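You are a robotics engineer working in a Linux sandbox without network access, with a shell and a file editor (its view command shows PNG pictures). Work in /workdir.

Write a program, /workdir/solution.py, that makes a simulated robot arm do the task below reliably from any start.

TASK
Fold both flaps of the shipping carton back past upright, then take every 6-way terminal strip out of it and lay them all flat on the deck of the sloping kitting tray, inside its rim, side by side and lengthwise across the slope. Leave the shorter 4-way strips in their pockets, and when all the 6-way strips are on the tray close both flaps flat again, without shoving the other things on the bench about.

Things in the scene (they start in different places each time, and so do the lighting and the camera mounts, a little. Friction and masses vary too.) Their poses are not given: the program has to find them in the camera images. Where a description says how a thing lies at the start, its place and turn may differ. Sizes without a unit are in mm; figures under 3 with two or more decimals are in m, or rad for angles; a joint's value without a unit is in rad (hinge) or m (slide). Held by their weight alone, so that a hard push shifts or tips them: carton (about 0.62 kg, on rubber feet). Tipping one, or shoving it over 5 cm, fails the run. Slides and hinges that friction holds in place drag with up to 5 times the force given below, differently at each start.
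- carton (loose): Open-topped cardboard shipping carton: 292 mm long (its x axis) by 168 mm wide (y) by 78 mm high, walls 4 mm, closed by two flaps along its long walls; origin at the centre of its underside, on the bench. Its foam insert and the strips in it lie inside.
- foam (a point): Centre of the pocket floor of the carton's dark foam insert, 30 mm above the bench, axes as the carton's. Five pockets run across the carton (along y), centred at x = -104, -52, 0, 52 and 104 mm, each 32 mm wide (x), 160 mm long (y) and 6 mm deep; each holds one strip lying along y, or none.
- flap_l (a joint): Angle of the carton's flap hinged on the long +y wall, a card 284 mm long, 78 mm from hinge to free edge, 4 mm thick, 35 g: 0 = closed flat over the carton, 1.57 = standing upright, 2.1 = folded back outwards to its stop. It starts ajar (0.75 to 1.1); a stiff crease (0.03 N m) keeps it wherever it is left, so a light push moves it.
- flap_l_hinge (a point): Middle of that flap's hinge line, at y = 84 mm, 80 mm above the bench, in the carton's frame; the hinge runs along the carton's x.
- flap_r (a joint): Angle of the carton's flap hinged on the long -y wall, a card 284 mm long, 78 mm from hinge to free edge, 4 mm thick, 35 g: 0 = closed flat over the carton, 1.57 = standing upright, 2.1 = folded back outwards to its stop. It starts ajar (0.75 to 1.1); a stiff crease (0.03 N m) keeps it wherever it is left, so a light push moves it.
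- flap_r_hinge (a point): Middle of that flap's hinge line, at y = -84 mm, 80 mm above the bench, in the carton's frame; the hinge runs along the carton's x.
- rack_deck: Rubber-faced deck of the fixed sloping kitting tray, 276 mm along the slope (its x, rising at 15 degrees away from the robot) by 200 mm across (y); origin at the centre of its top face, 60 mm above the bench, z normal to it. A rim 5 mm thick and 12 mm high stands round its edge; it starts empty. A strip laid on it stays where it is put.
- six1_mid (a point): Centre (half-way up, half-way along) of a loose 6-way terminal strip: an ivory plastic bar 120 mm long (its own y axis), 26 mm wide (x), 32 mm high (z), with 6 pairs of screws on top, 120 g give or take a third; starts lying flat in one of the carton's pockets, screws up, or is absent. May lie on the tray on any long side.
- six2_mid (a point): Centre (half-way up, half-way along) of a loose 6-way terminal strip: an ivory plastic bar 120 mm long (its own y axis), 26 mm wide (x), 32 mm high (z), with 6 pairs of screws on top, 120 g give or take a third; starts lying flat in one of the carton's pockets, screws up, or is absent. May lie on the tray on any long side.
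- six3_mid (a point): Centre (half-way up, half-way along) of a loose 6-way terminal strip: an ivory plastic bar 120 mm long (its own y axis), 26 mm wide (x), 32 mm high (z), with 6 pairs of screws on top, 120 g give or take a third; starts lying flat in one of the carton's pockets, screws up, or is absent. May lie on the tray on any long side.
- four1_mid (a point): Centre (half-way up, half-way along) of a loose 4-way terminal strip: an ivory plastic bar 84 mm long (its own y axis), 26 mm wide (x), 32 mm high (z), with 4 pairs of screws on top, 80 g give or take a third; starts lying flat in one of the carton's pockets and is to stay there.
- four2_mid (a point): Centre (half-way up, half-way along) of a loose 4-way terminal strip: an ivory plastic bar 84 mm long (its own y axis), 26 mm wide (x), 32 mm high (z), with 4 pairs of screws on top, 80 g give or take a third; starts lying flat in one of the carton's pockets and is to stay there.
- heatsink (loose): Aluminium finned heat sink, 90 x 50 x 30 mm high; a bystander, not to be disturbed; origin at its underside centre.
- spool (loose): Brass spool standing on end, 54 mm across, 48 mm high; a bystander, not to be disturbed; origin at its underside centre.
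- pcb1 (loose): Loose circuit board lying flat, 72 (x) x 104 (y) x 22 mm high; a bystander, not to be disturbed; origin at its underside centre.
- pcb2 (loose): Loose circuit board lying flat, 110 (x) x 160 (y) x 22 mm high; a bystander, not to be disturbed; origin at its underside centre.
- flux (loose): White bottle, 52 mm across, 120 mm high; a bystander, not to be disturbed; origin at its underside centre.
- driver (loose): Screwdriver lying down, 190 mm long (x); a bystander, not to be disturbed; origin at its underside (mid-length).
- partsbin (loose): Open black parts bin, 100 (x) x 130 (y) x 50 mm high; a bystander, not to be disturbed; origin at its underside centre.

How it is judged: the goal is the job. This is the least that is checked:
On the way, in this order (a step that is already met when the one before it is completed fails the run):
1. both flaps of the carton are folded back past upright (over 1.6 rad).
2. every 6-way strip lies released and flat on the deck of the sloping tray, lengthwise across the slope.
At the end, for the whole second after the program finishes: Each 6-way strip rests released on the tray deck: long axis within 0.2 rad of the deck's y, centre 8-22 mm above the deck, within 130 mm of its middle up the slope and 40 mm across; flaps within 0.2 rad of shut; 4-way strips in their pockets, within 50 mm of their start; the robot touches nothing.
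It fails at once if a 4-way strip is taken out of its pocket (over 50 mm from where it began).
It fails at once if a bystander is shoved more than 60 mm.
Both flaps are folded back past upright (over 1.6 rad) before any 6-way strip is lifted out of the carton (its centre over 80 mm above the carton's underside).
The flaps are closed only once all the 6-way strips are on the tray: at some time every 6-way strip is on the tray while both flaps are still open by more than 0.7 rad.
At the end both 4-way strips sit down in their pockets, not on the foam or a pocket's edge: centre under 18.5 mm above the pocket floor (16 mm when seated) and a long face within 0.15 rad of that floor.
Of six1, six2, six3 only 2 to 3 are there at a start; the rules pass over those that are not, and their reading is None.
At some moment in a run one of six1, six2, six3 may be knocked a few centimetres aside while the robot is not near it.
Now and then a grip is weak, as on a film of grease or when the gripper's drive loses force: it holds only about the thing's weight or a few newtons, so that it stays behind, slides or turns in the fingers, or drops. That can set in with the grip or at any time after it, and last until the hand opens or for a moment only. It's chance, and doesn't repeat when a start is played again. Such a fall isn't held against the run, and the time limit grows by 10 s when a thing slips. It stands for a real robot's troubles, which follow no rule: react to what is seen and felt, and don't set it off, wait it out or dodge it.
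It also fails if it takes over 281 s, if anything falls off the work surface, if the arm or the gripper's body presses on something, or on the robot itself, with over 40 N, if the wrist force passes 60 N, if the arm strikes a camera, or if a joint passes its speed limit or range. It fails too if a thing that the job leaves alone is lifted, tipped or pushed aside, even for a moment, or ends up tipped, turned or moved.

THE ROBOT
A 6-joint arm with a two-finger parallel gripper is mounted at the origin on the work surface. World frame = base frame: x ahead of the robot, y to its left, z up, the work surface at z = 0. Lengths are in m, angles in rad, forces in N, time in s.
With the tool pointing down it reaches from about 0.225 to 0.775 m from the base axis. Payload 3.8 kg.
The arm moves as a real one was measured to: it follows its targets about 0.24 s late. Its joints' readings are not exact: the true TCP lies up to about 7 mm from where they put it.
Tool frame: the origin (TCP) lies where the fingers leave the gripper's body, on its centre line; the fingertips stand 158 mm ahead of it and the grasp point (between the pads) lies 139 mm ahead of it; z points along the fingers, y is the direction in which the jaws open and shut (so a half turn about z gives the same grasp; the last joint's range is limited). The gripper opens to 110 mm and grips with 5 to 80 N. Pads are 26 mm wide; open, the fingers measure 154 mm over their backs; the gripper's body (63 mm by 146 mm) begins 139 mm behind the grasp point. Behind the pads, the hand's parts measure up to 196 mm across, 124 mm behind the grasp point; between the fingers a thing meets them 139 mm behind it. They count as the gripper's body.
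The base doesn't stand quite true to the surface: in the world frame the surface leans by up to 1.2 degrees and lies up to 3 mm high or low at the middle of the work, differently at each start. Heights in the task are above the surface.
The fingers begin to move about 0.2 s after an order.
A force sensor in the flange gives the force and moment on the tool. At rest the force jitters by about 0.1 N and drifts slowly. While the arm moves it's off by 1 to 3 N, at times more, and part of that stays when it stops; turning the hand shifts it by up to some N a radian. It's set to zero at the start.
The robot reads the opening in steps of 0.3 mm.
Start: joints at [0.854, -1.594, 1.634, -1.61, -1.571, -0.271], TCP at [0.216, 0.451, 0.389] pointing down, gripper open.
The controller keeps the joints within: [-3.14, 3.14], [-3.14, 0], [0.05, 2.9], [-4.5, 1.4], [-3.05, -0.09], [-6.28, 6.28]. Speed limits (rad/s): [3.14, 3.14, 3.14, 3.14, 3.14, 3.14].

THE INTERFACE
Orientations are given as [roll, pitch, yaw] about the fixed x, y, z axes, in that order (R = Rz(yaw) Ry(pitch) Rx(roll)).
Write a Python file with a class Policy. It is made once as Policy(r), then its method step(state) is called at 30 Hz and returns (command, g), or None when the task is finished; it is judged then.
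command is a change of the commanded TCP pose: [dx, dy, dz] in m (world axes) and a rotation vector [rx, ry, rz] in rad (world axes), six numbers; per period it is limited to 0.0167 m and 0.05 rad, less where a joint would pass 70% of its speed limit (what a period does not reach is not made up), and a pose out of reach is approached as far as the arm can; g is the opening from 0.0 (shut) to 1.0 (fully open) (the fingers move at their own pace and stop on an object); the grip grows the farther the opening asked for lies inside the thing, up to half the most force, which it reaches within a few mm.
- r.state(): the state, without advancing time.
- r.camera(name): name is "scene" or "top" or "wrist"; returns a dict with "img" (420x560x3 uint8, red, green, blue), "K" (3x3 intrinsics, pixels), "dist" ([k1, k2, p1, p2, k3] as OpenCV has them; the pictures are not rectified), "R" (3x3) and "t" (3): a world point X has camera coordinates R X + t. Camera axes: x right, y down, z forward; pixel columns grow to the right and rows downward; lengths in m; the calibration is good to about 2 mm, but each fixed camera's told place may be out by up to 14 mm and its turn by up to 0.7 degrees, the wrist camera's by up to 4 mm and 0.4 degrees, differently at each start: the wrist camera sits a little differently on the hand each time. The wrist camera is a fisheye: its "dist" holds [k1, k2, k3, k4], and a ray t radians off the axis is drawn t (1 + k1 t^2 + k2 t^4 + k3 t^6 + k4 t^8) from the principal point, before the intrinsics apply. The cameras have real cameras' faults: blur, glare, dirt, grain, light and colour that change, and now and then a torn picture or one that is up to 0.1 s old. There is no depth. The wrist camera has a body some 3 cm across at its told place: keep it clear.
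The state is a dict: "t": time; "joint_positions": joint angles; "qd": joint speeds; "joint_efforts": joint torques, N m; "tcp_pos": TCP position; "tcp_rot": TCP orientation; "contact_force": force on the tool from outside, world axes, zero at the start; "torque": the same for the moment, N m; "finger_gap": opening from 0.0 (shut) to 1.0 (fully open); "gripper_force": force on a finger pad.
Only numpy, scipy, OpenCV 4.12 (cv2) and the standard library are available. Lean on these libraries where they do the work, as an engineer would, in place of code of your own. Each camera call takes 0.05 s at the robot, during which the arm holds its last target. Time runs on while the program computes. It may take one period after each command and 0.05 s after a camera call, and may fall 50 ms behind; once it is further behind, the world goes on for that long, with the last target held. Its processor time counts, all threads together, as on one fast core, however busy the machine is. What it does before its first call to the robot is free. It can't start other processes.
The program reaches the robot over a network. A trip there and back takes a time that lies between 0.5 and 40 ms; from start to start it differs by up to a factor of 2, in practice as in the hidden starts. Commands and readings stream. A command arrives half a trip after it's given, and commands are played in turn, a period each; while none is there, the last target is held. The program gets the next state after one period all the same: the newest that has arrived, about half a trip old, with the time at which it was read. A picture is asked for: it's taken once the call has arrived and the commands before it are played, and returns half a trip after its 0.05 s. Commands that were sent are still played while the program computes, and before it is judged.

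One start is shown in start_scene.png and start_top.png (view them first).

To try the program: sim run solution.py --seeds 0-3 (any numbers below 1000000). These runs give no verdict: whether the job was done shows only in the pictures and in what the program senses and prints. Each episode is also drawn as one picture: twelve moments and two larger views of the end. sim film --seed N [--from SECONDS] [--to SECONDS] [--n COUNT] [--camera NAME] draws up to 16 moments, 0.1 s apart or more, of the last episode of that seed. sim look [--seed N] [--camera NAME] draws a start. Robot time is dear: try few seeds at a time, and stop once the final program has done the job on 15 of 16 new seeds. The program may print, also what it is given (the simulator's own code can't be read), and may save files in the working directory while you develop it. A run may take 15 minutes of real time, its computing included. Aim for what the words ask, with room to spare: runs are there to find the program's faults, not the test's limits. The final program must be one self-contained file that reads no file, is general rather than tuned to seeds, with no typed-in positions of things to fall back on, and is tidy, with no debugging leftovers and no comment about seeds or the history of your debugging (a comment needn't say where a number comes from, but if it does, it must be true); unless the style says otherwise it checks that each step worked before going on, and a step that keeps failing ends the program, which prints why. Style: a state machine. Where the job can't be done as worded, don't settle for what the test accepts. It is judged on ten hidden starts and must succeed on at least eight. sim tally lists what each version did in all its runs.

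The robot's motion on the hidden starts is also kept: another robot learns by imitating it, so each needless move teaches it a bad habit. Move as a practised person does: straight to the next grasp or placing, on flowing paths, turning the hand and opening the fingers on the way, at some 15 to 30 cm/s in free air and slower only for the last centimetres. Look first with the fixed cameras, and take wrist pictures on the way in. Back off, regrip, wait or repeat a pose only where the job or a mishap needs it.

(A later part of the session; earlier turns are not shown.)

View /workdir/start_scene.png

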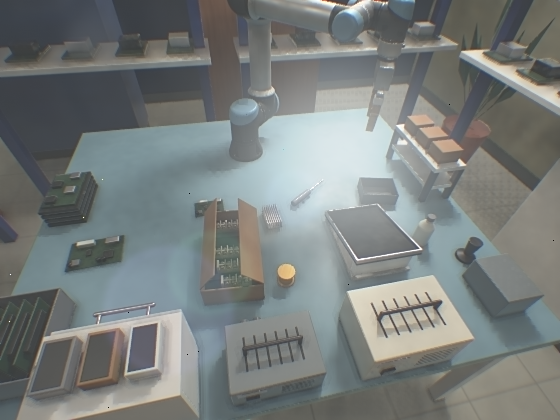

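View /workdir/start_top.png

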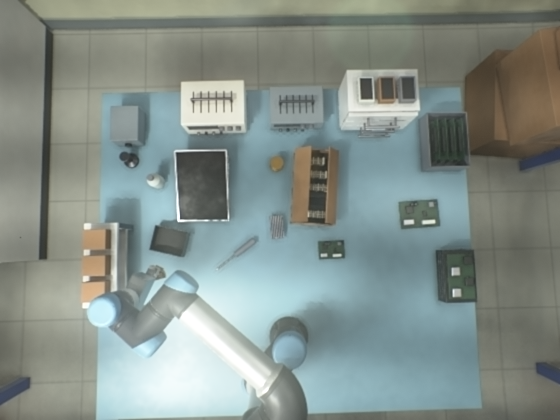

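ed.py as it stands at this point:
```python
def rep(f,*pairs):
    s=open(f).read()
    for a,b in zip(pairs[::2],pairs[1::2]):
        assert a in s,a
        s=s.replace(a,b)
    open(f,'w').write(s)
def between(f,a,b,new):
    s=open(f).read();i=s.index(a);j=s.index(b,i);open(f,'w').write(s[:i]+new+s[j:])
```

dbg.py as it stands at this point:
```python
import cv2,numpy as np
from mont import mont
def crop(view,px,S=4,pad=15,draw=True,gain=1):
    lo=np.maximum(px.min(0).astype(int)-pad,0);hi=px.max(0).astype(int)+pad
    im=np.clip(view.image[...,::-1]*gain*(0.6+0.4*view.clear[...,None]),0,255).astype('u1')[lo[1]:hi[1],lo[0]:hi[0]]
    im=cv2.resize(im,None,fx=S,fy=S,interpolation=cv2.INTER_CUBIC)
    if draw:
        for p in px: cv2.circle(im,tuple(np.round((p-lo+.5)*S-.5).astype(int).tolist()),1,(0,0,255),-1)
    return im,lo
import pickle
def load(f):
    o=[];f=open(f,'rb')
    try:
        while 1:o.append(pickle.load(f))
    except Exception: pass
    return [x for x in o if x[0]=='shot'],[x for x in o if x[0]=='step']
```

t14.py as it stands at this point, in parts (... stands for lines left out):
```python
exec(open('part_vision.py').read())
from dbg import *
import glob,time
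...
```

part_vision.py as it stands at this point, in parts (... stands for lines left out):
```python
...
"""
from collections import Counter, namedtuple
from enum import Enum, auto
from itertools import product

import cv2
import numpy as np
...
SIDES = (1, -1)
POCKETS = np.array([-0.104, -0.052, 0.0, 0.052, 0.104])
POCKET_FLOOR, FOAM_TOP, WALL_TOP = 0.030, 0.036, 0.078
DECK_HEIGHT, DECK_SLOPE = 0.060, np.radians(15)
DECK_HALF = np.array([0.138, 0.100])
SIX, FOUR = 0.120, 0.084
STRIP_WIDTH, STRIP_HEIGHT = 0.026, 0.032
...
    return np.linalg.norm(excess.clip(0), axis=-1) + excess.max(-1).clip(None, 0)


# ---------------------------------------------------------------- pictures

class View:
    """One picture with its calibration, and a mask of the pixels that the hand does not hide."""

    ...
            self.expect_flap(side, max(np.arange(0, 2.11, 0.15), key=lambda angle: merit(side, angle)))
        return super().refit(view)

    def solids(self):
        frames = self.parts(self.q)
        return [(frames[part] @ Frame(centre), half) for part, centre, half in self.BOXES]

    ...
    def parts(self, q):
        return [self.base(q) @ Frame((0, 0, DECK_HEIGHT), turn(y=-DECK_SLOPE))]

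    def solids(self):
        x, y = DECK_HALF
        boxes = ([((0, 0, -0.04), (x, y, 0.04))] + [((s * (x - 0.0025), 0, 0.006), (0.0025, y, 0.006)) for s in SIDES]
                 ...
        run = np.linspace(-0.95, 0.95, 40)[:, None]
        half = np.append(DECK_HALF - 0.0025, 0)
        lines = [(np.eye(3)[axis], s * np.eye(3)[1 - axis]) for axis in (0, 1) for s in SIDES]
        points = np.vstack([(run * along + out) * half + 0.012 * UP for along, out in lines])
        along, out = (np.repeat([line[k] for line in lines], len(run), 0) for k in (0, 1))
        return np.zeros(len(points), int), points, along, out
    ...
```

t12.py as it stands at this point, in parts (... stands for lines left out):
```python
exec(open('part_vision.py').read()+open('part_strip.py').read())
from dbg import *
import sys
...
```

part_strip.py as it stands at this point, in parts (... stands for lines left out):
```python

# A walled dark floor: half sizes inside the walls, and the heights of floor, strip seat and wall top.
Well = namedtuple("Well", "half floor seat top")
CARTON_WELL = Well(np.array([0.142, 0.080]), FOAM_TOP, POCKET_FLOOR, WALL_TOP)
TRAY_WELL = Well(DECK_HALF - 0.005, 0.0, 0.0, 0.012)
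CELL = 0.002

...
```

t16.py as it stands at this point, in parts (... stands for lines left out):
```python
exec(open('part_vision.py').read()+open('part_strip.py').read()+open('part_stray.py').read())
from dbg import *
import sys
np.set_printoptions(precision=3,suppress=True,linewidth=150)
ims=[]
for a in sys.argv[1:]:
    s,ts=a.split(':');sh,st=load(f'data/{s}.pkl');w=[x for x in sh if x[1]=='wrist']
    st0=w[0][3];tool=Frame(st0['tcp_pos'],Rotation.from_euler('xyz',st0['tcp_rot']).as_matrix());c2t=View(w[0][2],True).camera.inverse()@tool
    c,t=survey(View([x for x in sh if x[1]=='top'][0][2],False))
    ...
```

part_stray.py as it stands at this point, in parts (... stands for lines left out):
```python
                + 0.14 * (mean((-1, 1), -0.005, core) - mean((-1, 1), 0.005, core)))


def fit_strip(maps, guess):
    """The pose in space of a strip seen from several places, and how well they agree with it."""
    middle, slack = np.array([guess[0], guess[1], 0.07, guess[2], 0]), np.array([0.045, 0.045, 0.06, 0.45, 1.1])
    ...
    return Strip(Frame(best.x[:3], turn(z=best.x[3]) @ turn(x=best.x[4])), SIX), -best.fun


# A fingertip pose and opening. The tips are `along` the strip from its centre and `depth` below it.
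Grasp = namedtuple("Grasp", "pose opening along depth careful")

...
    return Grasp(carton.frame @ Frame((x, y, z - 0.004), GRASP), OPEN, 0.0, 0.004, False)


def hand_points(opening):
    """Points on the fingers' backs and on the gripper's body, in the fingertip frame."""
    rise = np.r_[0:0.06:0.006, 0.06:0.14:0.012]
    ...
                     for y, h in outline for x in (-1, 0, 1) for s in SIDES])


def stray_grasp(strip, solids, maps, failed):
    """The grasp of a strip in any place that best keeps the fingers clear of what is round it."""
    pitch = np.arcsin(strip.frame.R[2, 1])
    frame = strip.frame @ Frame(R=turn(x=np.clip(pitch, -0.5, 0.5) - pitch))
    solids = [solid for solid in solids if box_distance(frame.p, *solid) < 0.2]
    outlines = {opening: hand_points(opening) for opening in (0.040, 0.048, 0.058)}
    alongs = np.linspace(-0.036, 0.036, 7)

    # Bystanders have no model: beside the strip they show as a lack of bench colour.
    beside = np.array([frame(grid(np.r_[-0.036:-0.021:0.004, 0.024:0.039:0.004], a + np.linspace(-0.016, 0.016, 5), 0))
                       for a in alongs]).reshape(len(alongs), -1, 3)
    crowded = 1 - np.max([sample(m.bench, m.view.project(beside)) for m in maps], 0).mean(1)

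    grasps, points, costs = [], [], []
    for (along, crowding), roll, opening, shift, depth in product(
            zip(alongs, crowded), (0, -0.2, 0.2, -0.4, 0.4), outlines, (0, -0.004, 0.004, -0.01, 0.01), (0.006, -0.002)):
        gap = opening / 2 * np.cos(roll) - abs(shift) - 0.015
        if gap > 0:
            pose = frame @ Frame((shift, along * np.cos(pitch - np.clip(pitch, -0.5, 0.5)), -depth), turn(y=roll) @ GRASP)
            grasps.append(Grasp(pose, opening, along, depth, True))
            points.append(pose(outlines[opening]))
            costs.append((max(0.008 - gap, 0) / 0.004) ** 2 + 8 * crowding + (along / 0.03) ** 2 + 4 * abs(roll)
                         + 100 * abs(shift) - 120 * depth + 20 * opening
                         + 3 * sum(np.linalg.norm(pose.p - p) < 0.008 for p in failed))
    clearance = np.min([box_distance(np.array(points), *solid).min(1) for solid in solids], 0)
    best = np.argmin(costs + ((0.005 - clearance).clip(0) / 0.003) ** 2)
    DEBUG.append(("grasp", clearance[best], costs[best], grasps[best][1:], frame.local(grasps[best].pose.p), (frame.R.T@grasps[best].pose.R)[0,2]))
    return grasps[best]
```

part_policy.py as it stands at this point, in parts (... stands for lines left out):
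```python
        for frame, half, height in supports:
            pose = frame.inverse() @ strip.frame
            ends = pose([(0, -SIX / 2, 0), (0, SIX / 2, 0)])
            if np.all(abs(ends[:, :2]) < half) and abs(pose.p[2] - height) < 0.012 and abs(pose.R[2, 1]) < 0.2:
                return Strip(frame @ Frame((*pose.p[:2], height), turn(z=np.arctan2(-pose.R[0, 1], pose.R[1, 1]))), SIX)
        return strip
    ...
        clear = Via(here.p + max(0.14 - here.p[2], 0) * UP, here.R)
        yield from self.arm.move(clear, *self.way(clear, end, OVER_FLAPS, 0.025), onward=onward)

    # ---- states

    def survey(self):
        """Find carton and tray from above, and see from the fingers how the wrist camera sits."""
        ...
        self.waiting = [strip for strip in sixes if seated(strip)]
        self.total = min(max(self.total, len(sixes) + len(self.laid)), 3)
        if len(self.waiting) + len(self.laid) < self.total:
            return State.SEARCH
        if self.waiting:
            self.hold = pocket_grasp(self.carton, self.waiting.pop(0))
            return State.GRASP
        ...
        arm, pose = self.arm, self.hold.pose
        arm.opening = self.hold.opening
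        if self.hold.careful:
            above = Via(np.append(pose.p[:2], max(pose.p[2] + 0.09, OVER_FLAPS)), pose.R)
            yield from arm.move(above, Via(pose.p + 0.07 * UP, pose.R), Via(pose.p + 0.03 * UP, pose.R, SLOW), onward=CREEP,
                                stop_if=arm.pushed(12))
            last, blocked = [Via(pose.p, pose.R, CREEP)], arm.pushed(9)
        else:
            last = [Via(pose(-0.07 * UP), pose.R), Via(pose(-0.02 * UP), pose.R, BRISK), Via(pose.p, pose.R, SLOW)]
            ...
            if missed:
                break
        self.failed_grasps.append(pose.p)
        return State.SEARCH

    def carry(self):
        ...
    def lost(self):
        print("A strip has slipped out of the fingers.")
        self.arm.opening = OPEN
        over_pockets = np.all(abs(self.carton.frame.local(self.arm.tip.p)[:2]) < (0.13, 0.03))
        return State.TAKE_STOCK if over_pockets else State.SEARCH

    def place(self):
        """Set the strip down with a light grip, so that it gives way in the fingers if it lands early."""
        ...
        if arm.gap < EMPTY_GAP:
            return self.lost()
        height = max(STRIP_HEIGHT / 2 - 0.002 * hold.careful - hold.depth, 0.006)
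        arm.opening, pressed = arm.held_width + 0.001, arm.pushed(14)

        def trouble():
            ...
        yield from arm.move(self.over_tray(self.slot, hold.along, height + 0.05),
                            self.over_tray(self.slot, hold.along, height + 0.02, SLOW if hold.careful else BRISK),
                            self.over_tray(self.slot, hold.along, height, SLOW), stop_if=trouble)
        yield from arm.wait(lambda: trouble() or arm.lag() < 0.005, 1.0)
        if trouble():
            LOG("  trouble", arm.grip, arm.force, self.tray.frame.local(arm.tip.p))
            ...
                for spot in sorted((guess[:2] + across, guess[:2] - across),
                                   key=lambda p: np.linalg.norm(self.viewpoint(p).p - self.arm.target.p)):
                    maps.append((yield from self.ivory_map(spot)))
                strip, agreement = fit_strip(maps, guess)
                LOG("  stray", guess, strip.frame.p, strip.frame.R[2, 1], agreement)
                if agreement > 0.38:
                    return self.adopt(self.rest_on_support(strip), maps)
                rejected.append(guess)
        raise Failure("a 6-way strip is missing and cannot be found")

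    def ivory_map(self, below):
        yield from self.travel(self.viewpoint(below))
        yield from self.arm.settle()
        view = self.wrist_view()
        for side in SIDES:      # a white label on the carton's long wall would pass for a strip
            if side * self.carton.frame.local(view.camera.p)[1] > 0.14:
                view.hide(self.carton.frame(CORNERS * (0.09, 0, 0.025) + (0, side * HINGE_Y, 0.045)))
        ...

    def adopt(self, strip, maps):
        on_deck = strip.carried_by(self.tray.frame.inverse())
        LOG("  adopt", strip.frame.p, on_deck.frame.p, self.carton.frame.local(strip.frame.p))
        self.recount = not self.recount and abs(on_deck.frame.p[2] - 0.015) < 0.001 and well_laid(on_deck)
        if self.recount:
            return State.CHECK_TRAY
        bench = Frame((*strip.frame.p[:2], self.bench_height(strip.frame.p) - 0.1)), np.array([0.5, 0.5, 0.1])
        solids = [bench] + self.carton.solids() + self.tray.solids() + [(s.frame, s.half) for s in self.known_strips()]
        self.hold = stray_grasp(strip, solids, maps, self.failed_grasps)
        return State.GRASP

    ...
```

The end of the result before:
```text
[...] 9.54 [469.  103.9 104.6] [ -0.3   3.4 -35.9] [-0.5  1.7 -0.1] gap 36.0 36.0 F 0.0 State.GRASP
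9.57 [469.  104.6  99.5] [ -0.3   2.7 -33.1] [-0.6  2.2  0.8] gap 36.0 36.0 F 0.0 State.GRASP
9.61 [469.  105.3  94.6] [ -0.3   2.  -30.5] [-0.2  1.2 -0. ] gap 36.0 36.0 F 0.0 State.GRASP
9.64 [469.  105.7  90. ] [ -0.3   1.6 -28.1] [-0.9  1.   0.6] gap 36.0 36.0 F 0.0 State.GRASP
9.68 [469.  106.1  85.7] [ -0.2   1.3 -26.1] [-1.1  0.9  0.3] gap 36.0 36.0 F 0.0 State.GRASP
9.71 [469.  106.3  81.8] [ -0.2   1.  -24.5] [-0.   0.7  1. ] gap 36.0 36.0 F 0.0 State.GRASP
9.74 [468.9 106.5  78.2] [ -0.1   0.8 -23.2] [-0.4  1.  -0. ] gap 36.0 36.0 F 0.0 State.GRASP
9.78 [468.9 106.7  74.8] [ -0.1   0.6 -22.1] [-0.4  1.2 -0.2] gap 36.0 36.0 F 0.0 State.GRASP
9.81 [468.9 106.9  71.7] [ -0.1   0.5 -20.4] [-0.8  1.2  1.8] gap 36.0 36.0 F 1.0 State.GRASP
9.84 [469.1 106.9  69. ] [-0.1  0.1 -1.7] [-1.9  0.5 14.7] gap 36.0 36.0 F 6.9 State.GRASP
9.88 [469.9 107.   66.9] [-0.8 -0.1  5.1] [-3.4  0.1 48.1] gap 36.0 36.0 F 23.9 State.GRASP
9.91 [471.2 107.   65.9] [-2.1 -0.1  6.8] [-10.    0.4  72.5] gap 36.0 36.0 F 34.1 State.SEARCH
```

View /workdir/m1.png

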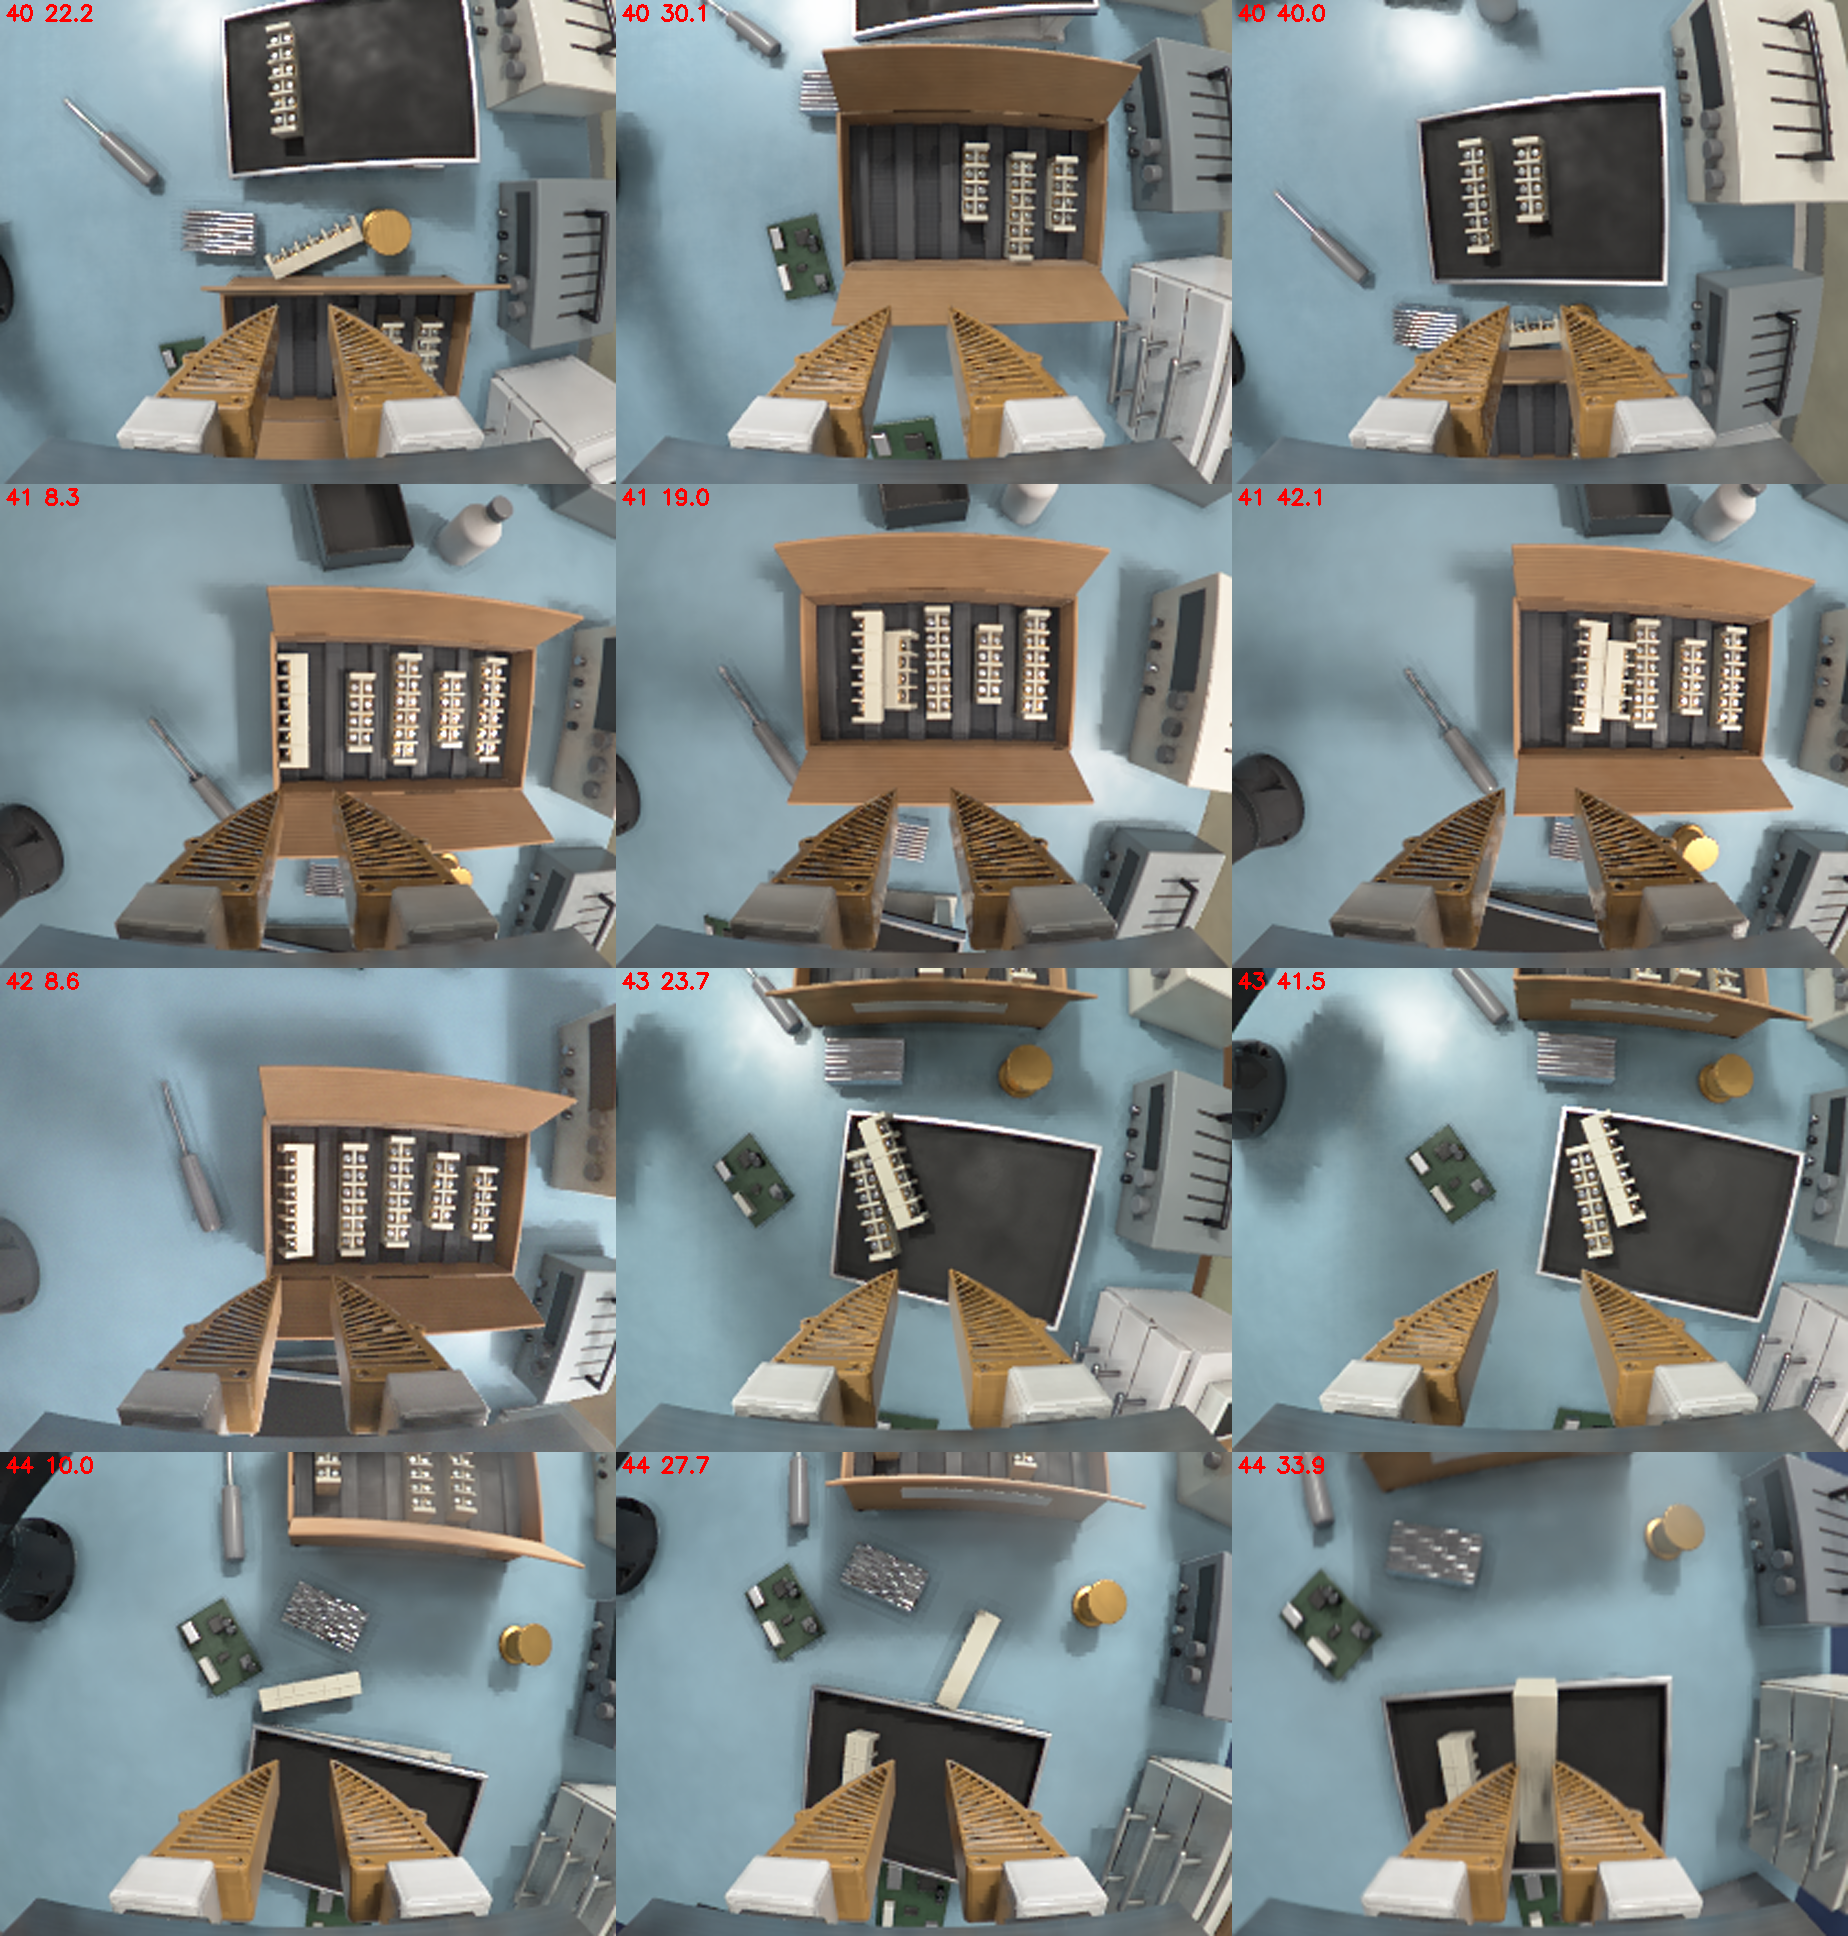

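```bash
cd /workdir; for s in 40 41 42 43 44 45 46 47; do cp data/run_s$s.pkl data/inj_s$s.pkl; done; python3 - <<'E'
from ed import *
f='part_vision.py'
between(f,'''    def solids(self):
        frames''','    def cast','''    def solids(self, point):
        """Boxes for the hand to keep out of when it goes for a point, so that no wall gets between the fingers."""
        if np.any(abs(self.frame.local(point)[:2]) > CARTON_HALF):
            return [(self.frame @ Frame(0.039 * UP), np.append(CARTON_HALF, 0.039))]
        frames = self.parts(self.q)
        return (thick_walls(self.frame, CARTON_HALF - 0.004, WALL_TOP)
                + [(frames[part] @ Frame(centre), half) for part, centre, half in self.BOXES[4:]])

''')
between(f,'''    def solids(self):
        x, y''','    def marks','''    def solids(self, point):
        """Boxes for the hand to keep out of when it goes for a point, so that no rim gets between the fingers."""
        inside = np.all(abs(self.frame.local(point)[:2]) < DECK_HALF)
        body = self.frame @ Frame(((0 if inside else RIM_TOP) - 0.05) * UP), np.append(DECK_HALF, 0.05)
        return [body] + inside * thick_walls(self.frame, DECK_HALF - 0.005, RIM_TOP)

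''')
rep(f,"DECK_HALF = np.array([0.138, 0.100])","CARTON_HALF, DECK_HALF = np.array([0.146, 0.084]), np.array([0.138, 0.100])","DECK_HEIGHT, DECK_SLOPE = 0.060, np.radians(15)","DECK_HEIGHT, DECK_SLOPE, RIM_TOP = 0.060, np.radians(15), 0.012","+ 0.012 * UP","+ RIM_TOP * UP",
'''

# ---------------------------------------------------------------- pictures''','''

def thick_walls(frame, half, top):
    """Four boxes, as frames and half sizes, that fill the space round a rectangle up to a height."""
    return [(frame @ Frame(np.append(side * (half + 0.04) * axis, top - 0.05)), np.append(half * (1 - axis) + 0.04, 0.05))
            for axis in np.eye(2) for side in SIDES]


# ---------------------------------------------------------------- pictures''',"from itertools import product\n","")
rep('part_strip.py',"Well(np.array([0.142, 0.080])","Well(CARTON_HALF - 0.004","0.0, 0.0, 0.012)","0.0, 0.0, RIM_TOP)")
f='part_stray.py'
between(f,'def fit_strip','# A fingertip pose','''def minimise(cost, low, high):
    """The global minimum of a cost that takes many candidates at once, one per column."""
    return differential_evolution(cost, np.column_stack([low, high]), popsize=20, maxiter=45, tol=0.002, rng=0,
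                                  recombination=0.9, polish=False, vectorized=True, updating="deferred")


def fit_strip(maps, guess):
    """The pose in space of a 6-way strip seen from several places, or None if it is no such thing."""
    middle, slack = np.array([guess[0], guess[1], 0.07, guess[2], 0]), np.array([0.045, 0.045, 0.06, 0.45, 1.1])
    best = minimise(lambda poses: 0.03 * abs(poses[4]) - np.mean([m.agreement(poses.T) for m in maps], 0),
                    middle - slack, middle + slack)
    frame = Frame(best.x[:3], turn(z=best.x[3]) @ turn(x=best.x[4]))
    ends = frame(grid(np.linspace(-0.006, 0.006, 3), np.array([-0.052, 0.052]), 0))
    full_length = np.max([sample(m.ivory, m.view.project(ends)).mean(0) for m in maps], 0).min() > -0.2
    DEBUG.append(("fit", best.x, round(-best.fun, 2), np.max([sample(m.ivory, m.view.project(ends)).mean(0) for m in maps], 0)))
    frame.p[2] -= 0.005     # the lit top face shows best, which makes a strip seem higher than it is
    return Strip(frame, SIX) if full_length and -best.fun > 0.36 else None


''')
s=open(f).read();s=s[:s.index('def hand_points')]+'''def stray_grasp(strip, solids, maps, failed):
    """The grasp of a strip in any place that best keeps the hand clear of what is round it."""
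    pitch = np.arcsin(strip.frame.R[2, 1])
    left_over = pitch - np.clip(pitch, -0.5, 0.5)
    frame = strip.frame @ Frame(R=turn(x=-left_over))
    solids = [solid for solid in solids if box_distance(frame.p, *solid) < 0.15]

    # The hand's outline: sign of the finger, distance from its pad's face, place along the strip, height.
    backs = [(min(0.003 + 0.41 * h, 0.026), PAD_HALF_WIDTH, h) for h in np.r_[0:0.05:0.007, 0.055:0.14:0.014]]
    body = [(0.055, 0.032, 0.143), (0.0, 0.032, 0.158)]
    side, out, lengthwise, height = np.array([(s, d, e * w, h) for d, w, h in backs + body
                                              for s in SIDES for e in SIDES]).T[..., None]

    def in_world(x, y, z, along, shift, depth, roll, opening):
        return frame(np.stack(np.broadcast_arrays(shift + x * np.cos(roll) + z * np.sin(roll), along * np.cos(left_over) + y,
                                                  along * np.sin(left_over) - depth + z * np.cos(roll) - x * np.sin(roll)), -1))

    def cost(choice):
        along, shift, depth, roll, opening = choice
        hand = in_world(side * (opening / 2 + out), lengthwise, height, *choice)
        clearance = np.min([box_distance(hand, *solid).min(0) for solid in solids], 0)
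        play = opening / 2 * np.cos(roll) - abs(shift) - STRIP_HEIGHT / 2

        # Other things have no model. Where the tips come down they show as ivory, or as a lack of bench colour.
        spots = in_world(side[:16] * (opening / 2 + 0.6 * out[:16] + 0.002), lengthwise[:16] * np.tile([1, 1, 0.3, 0.3], 4)[:, None],
                         depth + 0.006, *choice)
        ivory, bench = (np.array([sample(layer(m), m.view.project(spots)) for m in maps])
                        for layer in (lambda m: m.ivory, lambda m: m.bench))
        crowding = 25 * (ivory.min(0) + 0.5).clip(0).mean(0) - 10 * bench.max(0).mean(0)
        tips = in_world(0, 0, 0, *choice)
        again = sum(np.exp(-np.sum((tips - place) ** 2, -1) / 0.008 ** 2) for place in failed)
        return (((0.006 - clearance).clip(0) / 0.003) ** 2 + ((0.008 - play).clip(0) / 0.003) ** 2 + crowding + 4 * again
                + (along / 0.03) ** 2 + 80 * abs(shift) - 250 * depth + 4 * abs(roll) + 20 * opening + 20)

    best = minimise(cost, (-0.046, -0.012, -0.002, -0.45, 0.036), (0.046, 0.012, 0.007, 0.45, 0.054))
    along, _, depth, roll, opening = best.x
    DEBUG.append(("grasp", best.x, round(best.fun - 20, 1)))
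    return Grasp(Frame(in_world(0, 0, 0, *best.x), frame.R @ turn(y=roll) @ GRASP), opening, along, depth, True)
'''
open(f,'w').write(s)

f='part_policy.py'
rep(f,"abs(pose.p[2] - height) < 0.012 and","-0.016 < pose.p[2] - height < 0.013 and",
'''        over_pockets = np.all(abs(self.carton.frame.local(self.arm.tip.p)[:2]) < (0.13, 0.03))
        return State.TAKE_STOCK if over_pockets else State.SEARCH
''','''        return State.SEARCH
''',
'''                strip, agreement = fit_strip(maps, guess)
                LOG("  stray", guess, strip.frame.p, strip.frame.R[2, 1], agreement)
                if agreement > 0.38:
''','''                strip = fit_strip(maps, guess)
                LOG("  stray", guess)
                if strip and not self.is_four(strip):
''','''    def ivory_map(self, below):''','''    def is_four(self, strip):
        """Whether a strip lies just where a 4-way strip belongs."""
        pose = self.carton.frame.inverse() @ strip.frame
        return (abs(pose.p[1]) < HINGE_Y and pose.p[2] < 0.062 and abs(pose.R[0, 1]) < 0.3
                and any(abs(pose.p[0] - four.frame.p[0]) < 0.014 for four in self.fours))

    def ivory_map(self, below):''',
'''        view = self.wrist_view()
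        for side''','''        view, nudged = self.wrist_view(), Carton(self.carton.q)
        if np.linalg.norm((view.camera.p - nudged.frame.p)[:2]) < 0.25 and nudged.refit(view) >= GOOD_FIT:
            self.carton = nudged
        for side''',
"self.carton.solids() + self.tray.solids() + [(s.frame, s.half) for s in self.known_strips()]","self.carton.solids(strip.frame.p) + self.tray.solids(strip.frame.p)\n        solids += [(known.frame, known.half) for known in self.known_strips()]",
'''        self.hold = stray_grasp''','''        self.hold = stray_grasp''',
'''        LOG("  adopt", strip.frame.p, on_deck.frame.p, self.carton.frame.local(strip.frame.p))
''','''        LOG("  adopt", on_deck.frame.p, self.carton.frame.local(strip.frame.p))
''')
between(f,"            above = Via(np.append(pose.p[:2]","            last, blocked",'''            yield from arm.move(*self.way_down(pose), onward=CREEP)
''')
rep(f,'''    # ---- states
''','''    def way_down(self, pose):
        """Vias to just above a stray strip. Beside the carton they go round the overhanging flap and push it aside."""
        x, y, z = self.carton.frame.local(pose.p)
        under_flap = abs(x) < 0.19 and HINGE_Y < abs(y) < 0.175
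        top = self.carton.frame((x, np.sign(y) * 0.175, z)) if under_flap else pose.p
        heights = [(top, max(pose.p[2] + 0.09, OVER_FLAPS))] + under_flap * [(top, 0.125), (pose.p, 0.115)]
        return ([Via(np.append(p[:2], h), pose.R, BRISK if i else FAST, 0.02) for i, (p, h) in enumerate(heights)]
                + [Via(pose.p + 0.07 * UP, pose.R, BRISK), Via(pose.p + 0.04 * UP, pose.R, SLOW)])

    # ---- states
''')
between(f,"        arm.opening, pressed = arm.held_width","        yield from arm.wait(lambda: trouble()",'''        pressed, careful = arm.pushed(14), hold.careful

        def trouble():
            return arm.grip < 1 or pressed()

        if (yield from arm.move(self.over_tray(self.slot, hold.along, height + 0.05),
                                self.over_tray(self.slot, hold.along, height + (0.04 if careful else 0.028), BRISK),
                                onward=SLOW if careful else BRISK, stop_if=trouble)):
            width = STRIP_WIDTH if arm.held_width < STRIP_WIDTH + 0.0005 else STRIP_HEIGHT
            arm.opening = max(width, arm.held_width + 0.0023) - 0.0013
            yield from arm.move(self.over_tray(self.slot, hold.along, height, SLOW / 2 if careful else SLOW), stop_if=trouble)
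''')
E
cat > t18.py <<'E'
exec(open('part_vision.py').read()+open('part_strip.py').read()+open('part_stray.py').read()+open('part_arm.py').read()+open('part_policy.py').read())
from dbg import *
import sys,time
np.set_printoptions(precision=3,suppress=True,linewidth=200)
ims=[]
for a in sys.argv[1:]:
    s,ts,*ex=a.split(':');sh,st=load(f'data/{s}.pkl');w=[x for x in sh if x[1]=='wrist']
    st0=w[0][3];tool=Frame(st0['tcp_pos'],Rotation.from_euler('xyz',st0['tcp_rot']).as_matrix());v0=View(w[0][2],True);c2t=v0.camera.inverse()@tool
    F=Fingers(tool,.11);F.fit(v0,reaches=(4,2))
    P=Policy(None);c,t=P.carton,P.tray=survey(View([x for x in sh if x[1]=='top'][0][2],False))
    def V(x):
        v=View(x[2],True);T=v.camera@c2t;v.camera.p-=T.R@F.q;v.hide_hand(T,x[3]['finger_gap']*.11);return v
    o=c.q.copy();c.fit(V(w[1]),0.045);t.q[:3]+=c.q[:3]-o[:3];c.q[6:]=1.9;v=V(w[2]);c.fit(v)
    P.fours,six=P.read_carton(v);P.waiting=six[int(ex[0]) if ex else 1:];iv=learn_ivory(v,[s.carried_by(c.frame) for s in P.fours+six])
    for x in w[3:]:
        vv=V(x)
        if abs(vv.camera.p[1]-t.q[1])<.1:
            T=Tray(t.q)
            if T.fit(vv,.02)>.9: t.q=T.q;break
    k=min(range(len(w)),key=lambda i:abs(w[i][3]['t']-float(ts)))
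    M=[IvoryMap(V(x),iv,P.known_strips()) for x in w[k-2:k+1]];DEBUG.clear()
    g=M[0].best_bar(M[0].view.camera.p,.28)
    if g is None: g=M[1].best_bar(M[1].view.camera.p,.28)
    t0=time.time();S=fit_strip(M[1:],g);print(a,end=' ')
    if S is None: LOG('none');continue
    S=P.rest_on_support(S);P.recount=True;P.adopt(S,M[1:]);LOG(round(time.time()-t0,2))
    for m in M[1:]:
        px=m.view.project(S.frame(CORNERS*S.half));lo=px.mean(0).astype(int)-50;G=P.hold
        for I in (m.view.image[...,::-1],np.dstack([(m.ivory+1)*127]*3))[:1+(m is M[2])]:
            im=cv2.resize(I[lo[1]:lo[1]+100,lo[0]:lo[0]+100].astype('u1'),None,fx=3,fy=3,interpolation=cv2.INTER_CUBIC)
            cv2.polylines(im,[cv2.convexHull(((px-lo+.5)*3).astype('i4'))],True,(0,0,255))
            for sd in SIDES: cv2.polylines(im,[((m.view.project(G.pose([(e*.013,sd*G.opening/2,0) for e in SIDES]))-lo+.5)*3).astype('i4')],False,(0,255,0),2)
            ims.append(im)
mont(ims,6,'m1.png')
E
python3 t18.py inj_s40:23:2 inj_s41:11 inj_s43:24.6:2 inj_s43:30:2 inj_s44:11 inj_s44:28.6:2 inj_s45:11.6 inj_s46:11 inj_s47:12.5 run_s33:11.5 drop_s0:11.8 drop_s11:12.2  2>&1 | sed 's/array//g;s/np.float..//g'
```

View /workdir/m1.png

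```text
inj_s40:23:2      0.7249954 ('fit', ([ 0.555,  0.185,  0.061, -0.036, -0.139]), (0.69), ([0.86, 0.97], dtype=float32))
  adopt [-0.066  0.006  0.015] [-0.077  0.32   0.058]
Traceback (most recent call last):
  File "/workdir/t18.py", line 26, in <module>
    S=P.rest_on_support(S);P.recount=True;P.adopt(S,M[1:]);LOG(round(time.time()-t0,2))
                                          ~~~~~~~^^^^^^^^^
  File "<string>", line 1215, in adopt
  File "<string>", line 373, in solids
TypeError: can't multiply sequence by non-int of type 'numpy.bool'
```

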